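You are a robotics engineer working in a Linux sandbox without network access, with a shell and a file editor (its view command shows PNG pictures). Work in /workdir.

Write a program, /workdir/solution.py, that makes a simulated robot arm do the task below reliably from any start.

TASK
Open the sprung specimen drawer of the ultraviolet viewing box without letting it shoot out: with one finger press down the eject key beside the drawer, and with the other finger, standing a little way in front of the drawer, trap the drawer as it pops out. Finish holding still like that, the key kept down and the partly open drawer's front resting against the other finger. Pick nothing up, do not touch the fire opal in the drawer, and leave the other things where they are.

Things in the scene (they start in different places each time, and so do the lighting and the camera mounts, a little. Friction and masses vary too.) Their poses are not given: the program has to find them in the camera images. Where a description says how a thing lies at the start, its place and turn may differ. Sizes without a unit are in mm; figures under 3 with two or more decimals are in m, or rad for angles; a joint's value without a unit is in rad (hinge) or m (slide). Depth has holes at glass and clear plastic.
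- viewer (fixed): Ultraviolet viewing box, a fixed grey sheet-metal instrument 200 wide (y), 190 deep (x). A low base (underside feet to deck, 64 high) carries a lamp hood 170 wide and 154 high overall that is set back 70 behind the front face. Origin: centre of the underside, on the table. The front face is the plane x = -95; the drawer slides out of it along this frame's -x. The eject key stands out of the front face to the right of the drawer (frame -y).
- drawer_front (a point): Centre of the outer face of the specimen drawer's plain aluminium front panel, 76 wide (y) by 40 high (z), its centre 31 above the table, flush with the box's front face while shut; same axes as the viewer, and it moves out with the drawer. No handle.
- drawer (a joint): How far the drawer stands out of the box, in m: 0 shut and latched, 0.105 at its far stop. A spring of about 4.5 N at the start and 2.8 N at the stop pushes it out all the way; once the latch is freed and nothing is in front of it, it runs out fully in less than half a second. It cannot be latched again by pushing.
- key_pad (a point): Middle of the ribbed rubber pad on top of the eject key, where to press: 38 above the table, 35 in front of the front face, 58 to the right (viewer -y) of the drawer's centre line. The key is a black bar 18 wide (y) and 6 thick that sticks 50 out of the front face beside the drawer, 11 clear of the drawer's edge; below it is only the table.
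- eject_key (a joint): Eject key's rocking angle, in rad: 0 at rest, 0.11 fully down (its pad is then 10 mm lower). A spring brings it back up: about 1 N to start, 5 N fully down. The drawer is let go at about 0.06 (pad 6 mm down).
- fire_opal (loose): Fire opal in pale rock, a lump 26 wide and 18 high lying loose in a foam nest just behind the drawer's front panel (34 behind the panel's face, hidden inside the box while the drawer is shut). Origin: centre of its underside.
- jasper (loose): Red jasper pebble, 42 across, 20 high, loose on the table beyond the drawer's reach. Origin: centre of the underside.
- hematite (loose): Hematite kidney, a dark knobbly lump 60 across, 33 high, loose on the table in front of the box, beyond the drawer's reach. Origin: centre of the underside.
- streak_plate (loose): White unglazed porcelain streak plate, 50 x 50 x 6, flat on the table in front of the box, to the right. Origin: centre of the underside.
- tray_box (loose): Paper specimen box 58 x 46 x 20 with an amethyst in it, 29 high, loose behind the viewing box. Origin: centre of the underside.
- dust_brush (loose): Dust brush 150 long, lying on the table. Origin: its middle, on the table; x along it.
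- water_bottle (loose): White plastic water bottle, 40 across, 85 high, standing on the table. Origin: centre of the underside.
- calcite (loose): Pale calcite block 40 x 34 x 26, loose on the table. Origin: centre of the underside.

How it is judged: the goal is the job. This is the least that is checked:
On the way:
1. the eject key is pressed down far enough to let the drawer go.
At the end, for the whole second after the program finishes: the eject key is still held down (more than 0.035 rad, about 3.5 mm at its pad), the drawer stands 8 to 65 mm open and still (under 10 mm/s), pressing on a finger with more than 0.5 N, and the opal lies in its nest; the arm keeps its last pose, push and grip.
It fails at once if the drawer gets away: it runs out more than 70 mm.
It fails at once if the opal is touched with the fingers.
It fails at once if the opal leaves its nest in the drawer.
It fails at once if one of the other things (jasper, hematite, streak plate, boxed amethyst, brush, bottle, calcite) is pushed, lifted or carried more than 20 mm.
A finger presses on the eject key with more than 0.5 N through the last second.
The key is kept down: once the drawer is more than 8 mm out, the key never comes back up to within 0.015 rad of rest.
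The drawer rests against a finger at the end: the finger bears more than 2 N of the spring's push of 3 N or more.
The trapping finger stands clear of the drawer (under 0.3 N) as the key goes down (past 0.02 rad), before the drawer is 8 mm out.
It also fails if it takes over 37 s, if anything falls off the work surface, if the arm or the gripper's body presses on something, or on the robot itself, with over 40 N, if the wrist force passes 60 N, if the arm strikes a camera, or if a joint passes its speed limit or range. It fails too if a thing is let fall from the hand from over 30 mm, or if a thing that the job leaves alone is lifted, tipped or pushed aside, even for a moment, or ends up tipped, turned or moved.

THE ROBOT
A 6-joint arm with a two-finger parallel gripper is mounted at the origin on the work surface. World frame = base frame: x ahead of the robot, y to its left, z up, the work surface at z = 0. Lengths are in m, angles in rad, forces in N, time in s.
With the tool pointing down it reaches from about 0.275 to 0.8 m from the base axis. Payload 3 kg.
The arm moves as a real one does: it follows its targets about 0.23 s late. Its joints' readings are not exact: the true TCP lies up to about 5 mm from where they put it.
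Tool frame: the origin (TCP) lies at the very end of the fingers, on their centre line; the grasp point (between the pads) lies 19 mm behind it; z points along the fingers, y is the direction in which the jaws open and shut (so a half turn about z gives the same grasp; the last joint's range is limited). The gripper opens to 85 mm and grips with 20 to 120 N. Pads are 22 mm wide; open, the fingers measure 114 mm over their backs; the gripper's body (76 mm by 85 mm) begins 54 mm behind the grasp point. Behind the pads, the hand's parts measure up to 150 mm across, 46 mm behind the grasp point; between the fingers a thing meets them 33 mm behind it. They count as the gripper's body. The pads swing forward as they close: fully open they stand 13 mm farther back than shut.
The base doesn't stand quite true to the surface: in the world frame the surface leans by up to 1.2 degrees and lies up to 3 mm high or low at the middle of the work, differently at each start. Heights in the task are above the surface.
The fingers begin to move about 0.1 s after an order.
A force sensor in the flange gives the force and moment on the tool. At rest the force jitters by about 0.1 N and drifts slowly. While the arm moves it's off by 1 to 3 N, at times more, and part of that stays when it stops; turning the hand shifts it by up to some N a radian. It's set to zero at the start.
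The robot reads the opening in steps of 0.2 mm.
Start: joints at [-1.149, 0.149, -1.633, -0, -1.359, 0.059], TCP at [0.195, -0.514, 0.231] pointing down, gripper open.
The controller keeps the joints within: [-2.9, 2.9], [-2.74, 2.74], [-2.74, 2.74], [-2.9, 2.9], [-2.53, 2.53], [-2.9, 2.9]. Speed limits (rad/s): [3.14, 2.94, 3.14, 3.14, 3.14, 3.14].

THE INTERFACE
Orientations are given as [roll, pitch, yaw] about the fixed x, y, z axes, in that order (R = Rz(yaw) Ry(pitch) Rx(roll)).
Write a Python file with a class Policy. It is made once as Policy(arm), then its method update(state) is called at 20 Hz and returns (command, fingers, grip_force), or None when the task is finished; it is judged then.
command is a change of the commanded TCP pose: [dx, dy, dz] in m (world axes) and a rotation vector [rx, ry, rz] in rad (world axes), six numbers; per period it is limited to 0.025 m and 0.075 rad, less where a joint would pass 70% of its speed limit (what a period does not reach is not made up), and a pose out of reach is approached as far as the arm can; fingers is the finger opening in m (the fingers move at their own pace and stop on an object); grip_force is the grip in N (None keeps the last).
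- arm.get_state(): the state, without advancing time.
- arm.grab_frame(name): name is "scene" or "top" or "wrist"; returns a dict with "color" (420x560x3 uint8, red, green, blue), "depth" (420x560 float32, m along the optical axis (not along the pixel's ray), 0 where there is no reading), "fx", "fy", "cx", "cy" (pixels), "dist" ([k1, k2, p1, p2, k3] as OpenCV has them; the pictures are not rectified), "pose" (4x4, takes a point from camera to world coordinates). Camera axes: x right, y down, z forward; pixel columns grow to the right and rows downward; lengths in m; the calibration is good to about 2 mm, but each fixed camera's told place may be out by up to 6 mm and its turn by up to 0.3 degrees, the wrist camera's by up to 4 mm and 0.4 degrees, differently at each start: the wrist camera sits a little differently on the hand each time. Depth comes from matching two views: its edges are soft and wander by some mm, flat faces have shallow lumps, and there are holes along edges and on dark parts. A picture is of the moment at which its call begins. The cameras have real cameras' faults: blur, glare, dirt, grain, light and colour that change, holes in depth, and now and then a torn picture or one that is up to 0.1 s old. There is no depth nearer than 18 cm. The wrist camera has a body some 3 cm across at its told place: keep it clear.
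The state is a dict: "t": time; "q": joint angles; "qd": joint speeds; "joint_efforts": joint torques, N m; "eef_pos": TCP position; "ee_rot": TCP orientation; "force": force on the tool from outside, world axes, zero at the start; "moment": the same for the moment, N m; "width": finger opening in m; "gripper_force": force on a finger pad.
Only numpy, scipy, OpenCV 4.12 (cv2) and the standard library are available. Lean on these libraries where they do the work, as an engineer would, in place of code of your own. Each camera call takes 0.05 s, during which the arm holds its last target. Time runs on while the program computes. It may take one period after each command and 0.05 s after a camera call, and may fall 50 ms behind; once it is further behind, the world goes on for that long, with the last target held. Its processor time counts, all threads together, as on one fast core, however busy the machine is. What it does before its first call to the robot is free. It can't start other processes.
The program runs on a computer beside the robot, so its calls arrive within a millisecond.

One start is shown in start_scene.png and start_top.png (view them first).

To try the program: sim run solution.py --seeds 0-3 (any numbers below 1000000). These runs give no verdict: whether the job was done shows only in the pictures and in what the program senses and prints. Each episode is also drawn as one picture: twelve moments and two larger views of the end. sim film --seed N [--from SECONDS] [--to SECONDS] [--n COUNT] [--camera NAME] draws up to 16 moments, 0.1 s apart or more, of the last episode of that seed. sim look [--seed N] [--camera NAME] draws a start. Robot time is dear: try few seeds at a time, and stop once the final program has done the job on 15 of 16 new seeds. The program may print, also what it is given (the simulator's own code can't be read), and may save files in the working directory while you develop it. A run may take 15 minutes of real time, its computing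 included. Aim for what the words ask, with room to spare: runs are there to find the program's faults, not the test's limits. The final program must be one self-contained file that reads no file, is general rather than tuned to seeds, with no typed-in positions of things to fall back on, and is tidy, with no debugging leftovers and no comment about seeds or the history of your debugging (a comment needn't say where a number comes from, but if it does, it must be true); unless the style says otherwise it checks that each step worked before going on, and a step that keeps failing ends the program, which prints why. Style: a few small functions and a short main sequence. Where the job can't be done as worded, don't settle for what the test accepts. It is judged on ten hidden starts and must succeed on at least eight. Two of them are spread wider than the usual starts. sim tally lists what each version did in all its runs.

```bash
cd /workdir; ls -la; sim --help; nproc; python3 -V
```

View /workdir/start_scene.png

View /workdir/start_top.png

```text
total 916
drwxr-xr-x  3 agent agent   4096 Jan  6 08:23 .
drwxr-xr-x 23 root  root    4096 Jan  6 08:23 ..
drwxr-xr-x  2 agent agent   4096 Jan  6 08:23 pics
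-rw-r--r--  1 agent agent 492679 Jan  1  1970 start_scene.png
-rw-r--r--  1 agent agent 428283 Jan  1  1970 start_top.png
usage: sim [-h] {run,look,film,tally} ...

positional arguments:
  {run,look,film,tally}

options:
  -h, --help            show this help message and exit
4
Python 3.13.15
```

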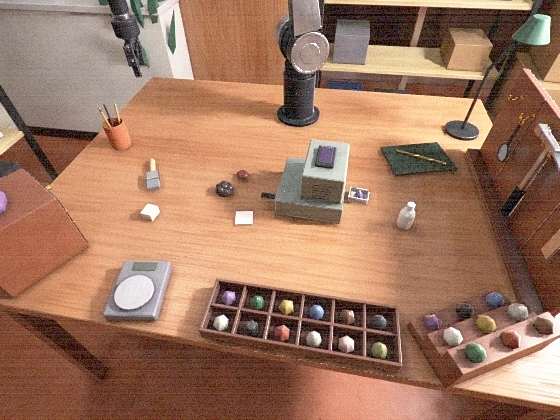

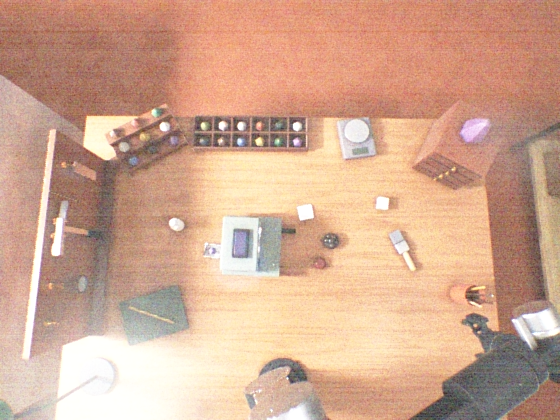

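```bash
cd /workdir; for c in run look film tally; do sim $c --help; done; for s in 1 2 3; do sim look --seed $s; done; sim look --seed 1 --camera wrist; ls pics
```

```text
usage: sim run [-h] [--seeds SEEDS] [--film] program

positional arguments:
  program

options:
  -h, --help     show this help message and exit
  --seeds SEEDS
  --film
usage: sim look [-h] [--seed SEED] [--camera CAMERA]

options:
  -h, --help       show this help message and exit
  --seed SEED
  --camera CAMERA
usage: sim film [-h] [--seed SEED] [--from START] [--to STOP] [--n N]
                [--camera CAMERA]

options:
  -h, --help       show this help message and exit
  --seed SEED
  --from START
  --to STOP
  --n N
  --camera CAMERA
usage: sim tally [-h] [program]

positional arguments:
  program

options:
  -h, --help  show this help message and exit
picture: /workdir/pics/look_1.png
picture: /workdir/pics/look_2.png
picture: /workdir/pics/look_3.png
picture: /workdir/pics/look_4.png
look_1.png
look_2.png
look_3.png
look_4.png
```

View /workdir/pics/look_1.png

View /workdir/pics/look_2.png

View /workdir/pics/look_3.png

View /workdir/pics/look_4.png

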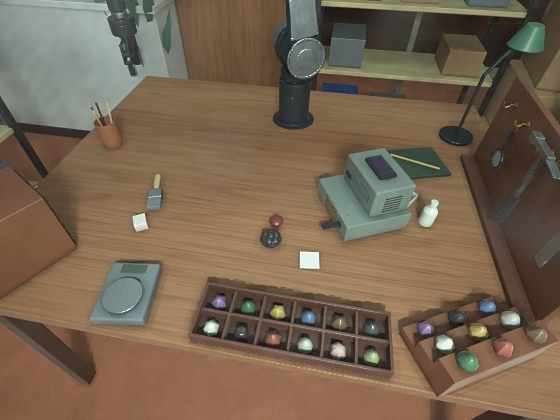

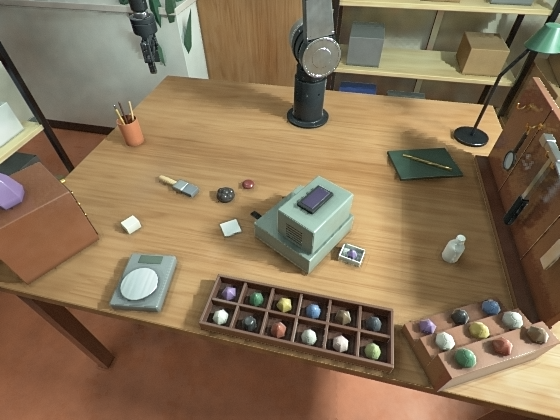

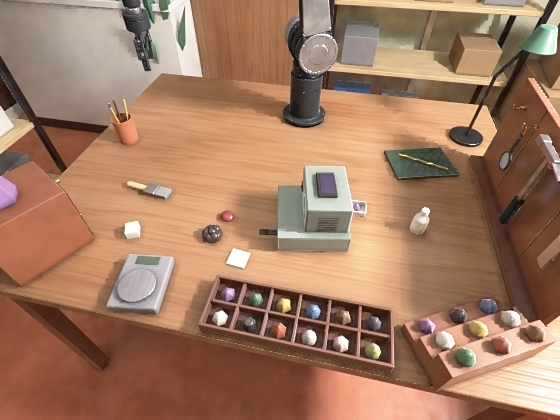

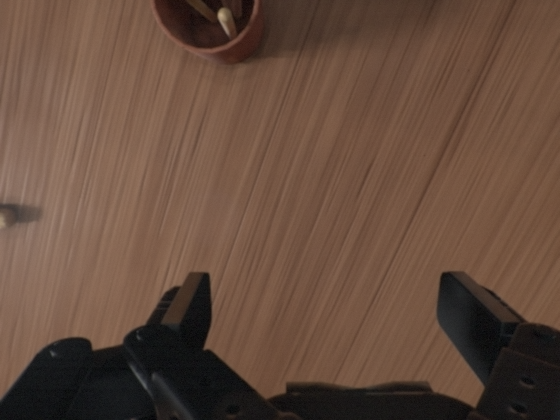

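```bash
cd /workdir; mkdir -p data; cat > grab.py <<'E'
import pickle,time,numpy as np
class Policy:
    def __init__(s,arm): s.arm=arm
    def update(s,st):
        d={n:s.arm.grab_frame(n) for n in('top','scene','wrist')}; d['st']=st
        pickle.dump(d,open('/workdir/data/start_%d.pkl'%(time.time()*1000),'wb'))
        np.set_printoptions(precision=4,suppress=True)
        print(st)
        for n in('top','scene','wrist'): print(n,{k:v for k,v in d[n].items() if k not in('color','depth')})
E
sim run grab.py --seeds 0-3; ls data
```

```text
seed 0: ran (1.45 s)
  peaks (forces smoothed over 0.04 s; joint_speed as a share of its limit): {'wrist_N': 0.02, 'joint_speed': 0.0}
  printed:
    {'t': 0.0, 'q': array([-1.1491,  0.1496, -1.6335,  0.0001, -1.3595,  0.0589]), 'qd': array([ 0.0008, -0.0002, -0.001 , -0.0006, -0.001 , -0.0001]), 'joint_efforts': array([ -0.1037, -34.2556,  20.1918,  -0.7665,  -0.0121,   0.024 ]), 'eef_pos': array([ 0.1951, -0.514 ,  0.2308]), 'ee_rot': array([-3.1416,  0.001 , -1.208 ]), 'force': array([0., 0., 0.]), 'moment': array([-0.0001, -0.0008,  0.0005]), 'gripper_force': 0.0, 'width': 0.085436}
    top {'fx': 341.34625, 'fy': 340.92625, 'cx': 278.51125, 'cy': 211.2325, 'dist': array([-0.0535,  0.0622,  0.    ,  0.0009, -0.0204]), 'pose': array([[-0.0073, -0.9865,  0.1639,  0.3807],
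           [-0.9999,  0.0087,  0.008 , -0.0108],
           [-0.0094, -0.1638, -0.9865,  1.2064],
           [ 0.    ,  0.    ,  0.    ,  1.    ]])}
    scene {'fx': 334.03125, 'fy': 333.69875, 'cx': 273.67249999999996, 'cy': 208.49375, 'dist': array([0., 0., 0., 0., 0.]), 'pose': array([[-0.2264,  0.7165, -0.6598,  1.1921],
           [ 0.9739,  0.179 , -0.1399,  0.1487],
           [ 0.0179, -0.6742, -0.7383,  0.7604],
           [ 0.    ,  0.    ,  0.    ,  1.    ]])}
    wrist {'fx': 378.34999999999997, 'fy': 378.175, 'cx': 280.375, 'cy': 209.85, 'dist': array([-0.028 ,  0.0185,  0.    ,  0.    ,  0.    ]), 'pose': array([[-0.9347, -0.3431, -0.093 ,  0.2363],
           [-0.3555,  0.9018,  0.2457, -0.5692],
           [-0.0005,  0.2627, -0.9649,  0.3726],
           [ 0.    ,  0.    ,  0.    ,  1.    ]])}
seed 1: ran (1.45 s)
  peaks (forces smoothed over 0.04 s; joint_speed as a share of its limit): {'wrist_N': 0.02, 'joint_speed': 0.0}
  printed:
    {'t': 0.0, 'q': array([-1.1491,  0.1496, -1.6335,  0.0001, -1.3595,  0.0589]), 'qd': array([-0.0002,  0.0004, -0.0012,  0.    ,  0.0026,  0.0013]), 'joint_efforts': array([  0.4398, -25.1954,  25.3887,  -0.7139,   0.0444,   0.0561]), 'eef_pos': array([ 0.1951, -0.514 ,  0.2307]), 'ee_rot': array([-3.1416,  0.0011, -1.208 ]), 'force': array([0., 0., 0.]), 'moment': array([0.0094, 0.0063, 0.0035]), 'gripper_force': 0.0, 'width': 0.085436}
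    top {'fx': 341.34625, 'fy': 340.92625, 'cx': 278.51125, 'cy': 211.2325, 'dist': array([-0.0535,  0.0622,  0.    ,  0.0009, -0.0204]), 'pose': array([[-0.02  , -0.9875,  0.1562,  0.3831],
           [-0.9998,  0.0202, -0.0003,  0.0146],
           [-0.0028, -0.1561, -0.9877,  1.2279],
           [ 0.    ,  0.    ,  0.    ,  1.    ]])}
    scene {'fx': 334.03125, 'fy': 333.69875, 'cx': 273.67249999999996, 'cy': 208.49375, 'dist': array([0., 0., 0., 0., 0.]), 'pose': array([[-0.1805,  0.6996, -0.6914,  1.2064],
           [ 0.9835,  0.1349, -0.1203,  0.1365],
           [ 0.0091, -0.7017, -0.7124,  0.7072],
           [ 0.    ,  0.    ,  0.    ,  1.    ]])}
    wrist {'fx': 378.34999999999997, 'fy': 378.175, 'cx': 280.375, 'cy': 209.85, 'dist': array([-0.028 ,  0.0185,  0.    ,  0.    ,  0.    ]), 'pose': array([[-0.9347, -0.3431, -0.093 ,  0.2363],
           [-0.3555,  0.9018,  0.2457, -0.5692],
           [-0.0005,  0.2627, -0.9649,  0.3726],
           [ 0.    ,  0.    ,  0.    ,  1.    ]])}
seed 2: ran (1.45 s)
  peaks (forces smoothed over 0.04 s; joint_speed as a share of its limit): {'wrist_N': 0.01, 'joint_speed': 0.0}
  printed:
    {'t': 0.0, 'q': array([-1.1491,  0.1496, -1.6335,  0.0001, -1.3595,  0.0589]), 'qd': array([-0.0003, -0.0005,  0.0007,  0.0005,  0.0016, -0.0008]), 'joint_efforts': array([ -0.2278, -25.1026,  25.4044,  -0.7779,  -0.0032,  -0.0434]), 'eef_pos': array([ 0.1951, -0.514 ,  0.2308]), 'ee_rot': array([-3.1416,  0.0011, -1.208 ]), 'force': array([0., 0., 0.]), 'moment': array([-0.0001,  0.0014,  0.001 ]), 'gripper_force': 0.0, 'width': 0.085436}
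    top {'fx': 341.34625, 'fy': 340.92625, 'cx': 278.51125, 'cy': 211.2325, 'dist': array([-0.0535,  0.0622,  0.    ,  0.0009, -0.0204]), 'pose': array([[ 0.0144, -0.9851,  0.1716,  0.3699],
           [-0.9998, -0.0164, -0.0105,  0.0131],
           [ 0.0131, -0.1715, -0.9851,  1.2291],
           [ 0.    ,  0.    ,  0.    ,  1.    ]])}
    scene {'fx': 334.03125, 'fy': 333.69875, 'cx': 273.67249999999996, 'cy': 208.49375, 'dist': array([0., 0., 0., 0., 0.]), 'pose': array([[-0.2311,  0.7138, -0.6611,  1.2085],
           [ 0.9729,  0.1679, -0.1588,  0.153 ],
           [-0.0024, -0.6799, -0.7333,  0.7458],
           [ 0.    ,  0.    ,  0.    ,  1.    ]])}
    wrist {'fx': 378.34999999999997, 'fy': 378.175, 'cx': 280.375, 'cy': 209.85, 'dist': array([-0.028 ,  0.0185,  0.    ,  0.    ,  0.    ]), 'pose': array([[-0.9347, -0.3431, -0.093 ,  0.2363],
           [-0.3555,  0.9018,  0.2457, -0.5692],
           [-0.0005,  0.2627, -0.9649,  0.3726],
           [ 0.    ,  0.    ,  0.    ,  1.    ]])}
seed 3: ran (1.45 s)
  peaks (forces smoothed over 0.04 s; joint_speed as a share of its limit): {'wrist_N': 0.02, 'joint_speed': 0.0}
  printed:
    {'t': 0.0, 'q': array([-1.1491,  0.1496, -1.6335,  0.0001, -1.3595,  0.0589]), 'qd': array([-0.0008,  0.0005, -0.0002,  0.0007,  0.0001, -0.0011]), 'joint_efforts': array([ -0.4984, -25.5696,  20.0844,  -0.7332,  -0.0075,  -0.0086]), 'eef_pos': array([ 0.1951, -0.514 ,  0.2307]), 'ee_rot': array([-3.1416,  0.001 , -1.208 ]), 'force': array([0., 0., 0.]), 'moment': array([-0.0074,  0.0012,  0.0056]), 'gripper_force': 0.0, 'width': 0.085436}
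    top {'fx': 341.34625, 'fy': 340.92625, 'cx': 278.51125, 'cy': 211.2325, 'dist': array([-0.0535,  0.0622,  0.    ,  0.0009, -0.0204]), 'pose': array([[ 0.0234, -0.9871,  0.1583,  0.3629],
           [-0.9997, -0.0212,  0.0155,  0.0063],
           [-0.012 , -0.1586, -0.9873,  1.225 ],
           [ 0.    ,  0.    ,  0.    ,  1.    ]])}
    scene {'fx': 334.03125, 'fy': 333.69875, 'cx': 273.67249999999996, 'cy': 208.49375, 'dist': array([0., 0., 0., 0., 0.]), 'pose': array([[-0.2172,  0.7285, -0.6497,  1.1955],
           [ 0.9761,  0.1589, -0.1481,  0.1435],
           [-0.0047, -0.6663, -0.7457,  0.7545],
           [ 0.    ,  0.    ,  0.    ,  1.    ]])}
    wrist {'fx': 378.34999999999997, 'fy': 378.175, 'cx': 280.375, 'cy': 209.85, 'dist': array([-0.028 ,  0.0185,  0.    ,  0.    ,  0.    ]), 'pose': array([[-0.9347, -0.3431, -0.093 ,  0.2363],
           [-0.3555,  0.9018,  0.2457, -0.5692],
           [-0.0005,  0.2627, -0.9649,  0.3726],
           [ 0.    ,  0.    ,  0.    ,  1.    ]])}
4 run
start_1799223921106.pkl
start_1799223921127.pkl
start_1799223921149.pkl
start_1799223921544.pkl
```

```bash
cd /workdir; cat > v1.py <<'E'
import pickle,glob,numpy as np,cv2
def cloud(f):
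    K=np.array([[f['fx'],0,f['cx']],[0,f['fy'],f['cy']],[0,0,1]])
    u,v=np.meshgrid(np.arange(560.),np.arange(420.))
    n=cv2.undistortPoints(np.stack([u,v],-1).reshape(-1,1,2),K,f['dist']).reshape(420,560,2)
    p=np.dstack([n,np.ones((420,560))])*f['depth'][...,None]
    return p@f['pose'][:3,:3].T+f['pose'][:3,3]
if __name__=='__main__':
  rows=[]
  for fn in sorted(glob.glob('data/start*'))[:3]:
    d=pickle.load(open(fn,'rb'));r=[]
    for n in('top','scene','wrist'):
        P=cloud(d[n]);im=cv2.applyColorMap(np.clip((P[...,2]+.02)/.2*255,0,255).astype('u1'),cv2.COLORMAP_TURBO);im[d[n]['depth']==0]=0;r.append(im)
    rows.append(np.hstack(r))
  cv2.imwrite('pics/a.png',np.vstack(rows))
E
python3 v1.py
```

View /workdir/pics/a.png

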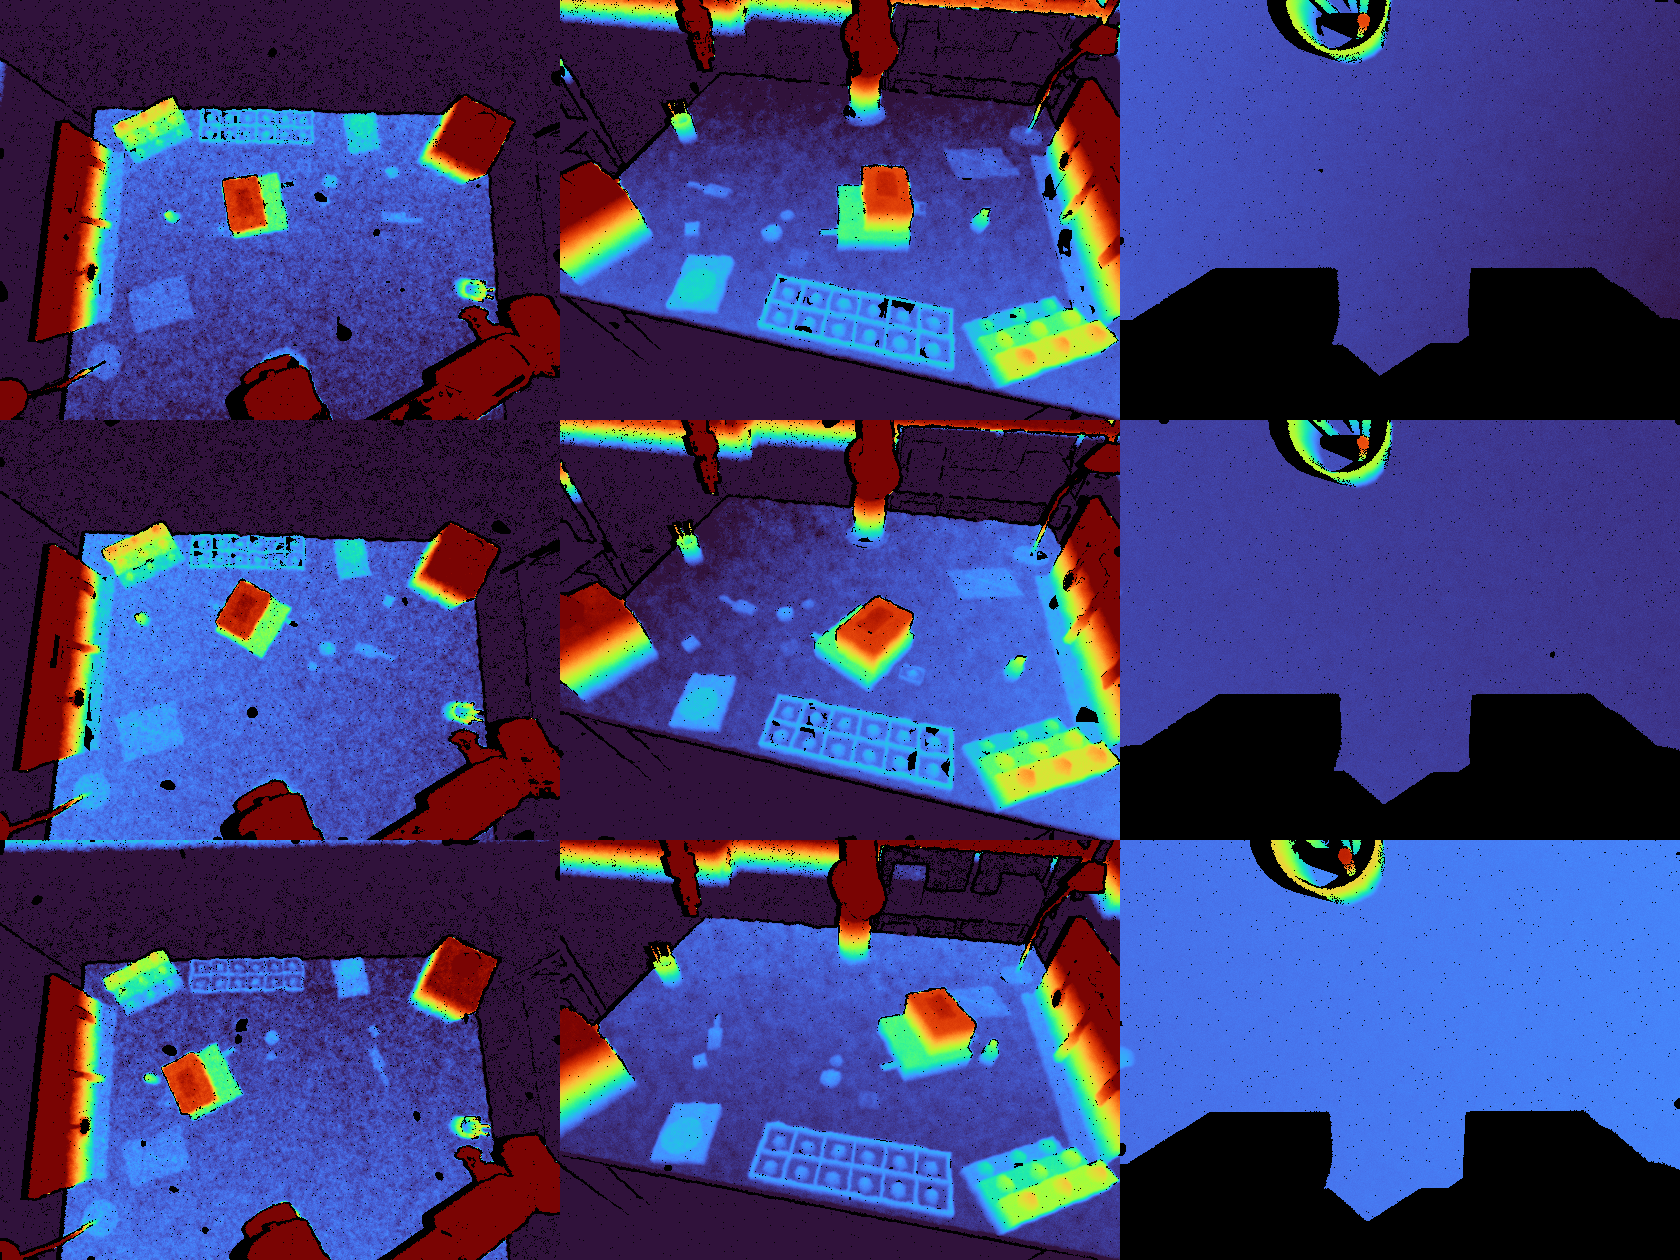

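```bash
cd /workdir; cat > solution.py <<'E'
"""Press the viewing box's eject key with one finger and trap the drawer with the other."""
import cv2
import numpy as np
from scipy.spatial.transform import Rotation

cv2.setNumThreads(1)

PERIOD = 0.05

# The viewer in its own frame (m).
FRONT_X, HOOD_X, BACK_X = -0.095, -0.025, 0.095
BASE_HALF_WIDTH, HOOD_HALF_WIDTH = 0.100, 0.085
DECK_HEIGHT, HOOD_HEIGHT = 0.064, 0.154
KEY_PAD = np.array([-0.130, -0.058, 0.038])

MAP_CORNER = np.array([0.15, -0.55])
MAP_SIZE = np.array([0.80, 1.10])
MAP_CELL = 0.008


class StepFailed(Exception):
    """A step did not work; the message says why."""


def transform(pose, points):
    return points @ pose[:3, :3].T + pose[:3, 3]


def intrinsics(frame):
    return np.array([[frame["fx"], 0, frame["cx"]], [0, frame["fy"], frame["cy"]], [0, 0, 1]])


def point_cloud(frame, stride=2):
    """World points of the pixels that have depth."""
    rows, cols = np.nonzero(frame["depth"][::stride, ::stride] > 0)
    rows, cols = rows * stride, cols * stride
    pixels = np.column_stack([cols, rows]).astype(float)
    rays = cv2.undistortPoints(pixels[:, None], intrinsics(frame), frame["dist"])[:, 0]
    rays = np.column_stack([rays, np.ones(len(rays))])
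    return transform(frame["pose"], rays * frame["depth"][rows, cols, None])


def fit_table(points):
    """Pose of the table plane: z up from the surface, x and y nearly the world's."""
    design = np.column_stack([points[:, :2], np.ones(len(points))])
    plane = np.zeros(3)
    for band in (0.03, 0.015, 0.008, 0.005):
        near = np.abs(points[:, 2] - design @ plane) < band
        plane = np.linalg.lstsq(design[near], points[near, 2], rcond=None)[0]
    pose = np.eye(4)
    pose[:3, :3] = Rotation.from_rotvec([plane[1], -plane[0], 0]).as_matrix()
    pose[2, 3] = plane[2]
    return pose


def planar_pose(x, y, yaw):
    pose = np.eye(4)
    pose[:3, :3] = Rotation.from_euler("z", yaw).as_matrix()
    pose[:2, 3] = x, y
    return pose


def viewer_template(yaw, radius=20):
    """Height map of the viewer turned by yaw, and the mask of the cells to compare."""
    u, v = np.mgrid[-radius:radius + 1, -radius:radius + 1] * MAP_CELL
    x, y = u * np.cos(yaw) + v * np.sin(yaw), v * np.cos(yaw) - u * np.sin(yaw)
    height = DECK_HEIGHT * ((np.abs(x) < BACK_X) & (np.abs(y) < BASE_HALF_WIDTH))
    height[(x > HOOD_X) & (x < BACK_X) & (np.abs(y) < HOOD_HALF_WIDTH)] = HOOD_HEIGHT
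    return height.astype(np.float32)


def find_viewer(frame):
    points = point_cloud(frame, 1)
    points = points[np.all((points[:, :2] > MAP_CORNER) & (points[:, :2] < MAP_CORNER + MAP_SIZE), axis=1)]
    table = fit_table(points[::7])
    points = transform(np.linalg.inv(table), points)
    shape = np.round(MAP_SIZE / MAP_CELL).astype(int)
    cells = np.clip(((points[:, :2] - MAP_CORNER) / MAP_CELL).astype(int), 0, shape - 1)
    heights = np.zeros(shape, np.float32)
    np.maximum.at(heights, tuple(cells.T), points[:, 2].astype(np.float32))
    heights = cv2.medianBlur(heights, 3)
    best = (np.inf,)
    for yaw in np.radians(np.arange(0, 360, 4)):
        template = viewer_template(yaw)
        error, _, (col, row), _ = cv2.minMaxLoc(cv2.matchTemplate(heights, template, cv2.TM_SQDIFF))
        centre = MAP_CORNER + (np.array([row, col]) + len(template) / 2) * MAP_CELL
        best = min(best, (error / np.sum(template ** 2), *centre, yaw))
    print(np.round(best, 3), np.degrees(best[3]))
    return table @ planar_pose(*best[1:])
E
cat > t1.py <<'E'
import pickle,glob,time
from solution import *
for fn in sorted(glob.glob('data/start*')):
    d=pickle.load(open(fn,'rb'))
    for n in('top','scene'):
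        t=time.time();find_viewer(d[n]);print(n,time.time()-t)
E
python3 t1.py
cat solution.py > ex.py; cat >> ex.py <<'E'
import pickle,time
class Policy:
    def __init__(s,arm): s.arm=arm; s.g=s.main(); s.w=0.085
    def update(s,st):
        s.st=st
        c=next(s.g,None)
        return None if c is None else (c,s.w,60)
    def move(s,p,R,T):
        n=int(T/PERIOD); a=np.linspace(0,1,n+1); a=np.diff(a*a*(3-2*a))
        d=np.r_[p-s.p,(R*s.R.inv()).as_rotvec()]
        for k in a: yield d*k
        s.p=p;s.R=R
        for _ in range(14): yield np.zeros(6)
        print(s.st['t'],s.st['eef_pos']-p,s.st['q'],s.st['force'])
    def main(s):
        np.set_printoptions(precision=4,suppress=True)
        s.p=s.st['eef_pos'];s.R=Rotation.from_euler('xyz',s.st['ee_rot'])
        V=find_viewer(s.arm.grab_frame('top'))
        R=Rotation.from_matrix(V[:3,:3]@np.diag([-1,1,-1]))
        out={'V':V,'f':[]}
        for p,T,w in(([-.14,-.03,.24],3.5,.085),([-.14,-.03,.16],1,.085),([-.14,-.03,.11],1,.085),([-.13,-.03,.075],1,.05)):
            s.w=w
            yield from s.move(transform(V,np.array(p)),R,T)
            out['f'].append((s.arm.grab_frame('wrist'),s.st))
        pickle.dump(out,open('/workdir/data/w_%d.pkl'%(V[0,3]*1e4),'wb'))
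E
```

```text
[0.048 0.57  0.102 1.745] 100.0
top 0.08275127410888672
[0.069 0.578 0.11  1.745] 100.0
scene 0.051001548767089844
[0.057 0.61  0.094 1.047] 59.99999999999999
top 0.047806501388549805
[0.113 0.61  0.094 1.047] 59.99999999999999
scene 0.05099058151245117
[0.069 0.474 0.278 2.025] 116.00000000000001
top 0.05153226852416992
[0.086 0.482 0.27  2.094] 119.99999999999999
scene 0.05181288719177246
[0.057 0.57  0.038 1.117] 64.0
top 0.049036264419555664
[0.122 0.57  0.038 1.117] 64.0
scene 0.054425716400146484
```

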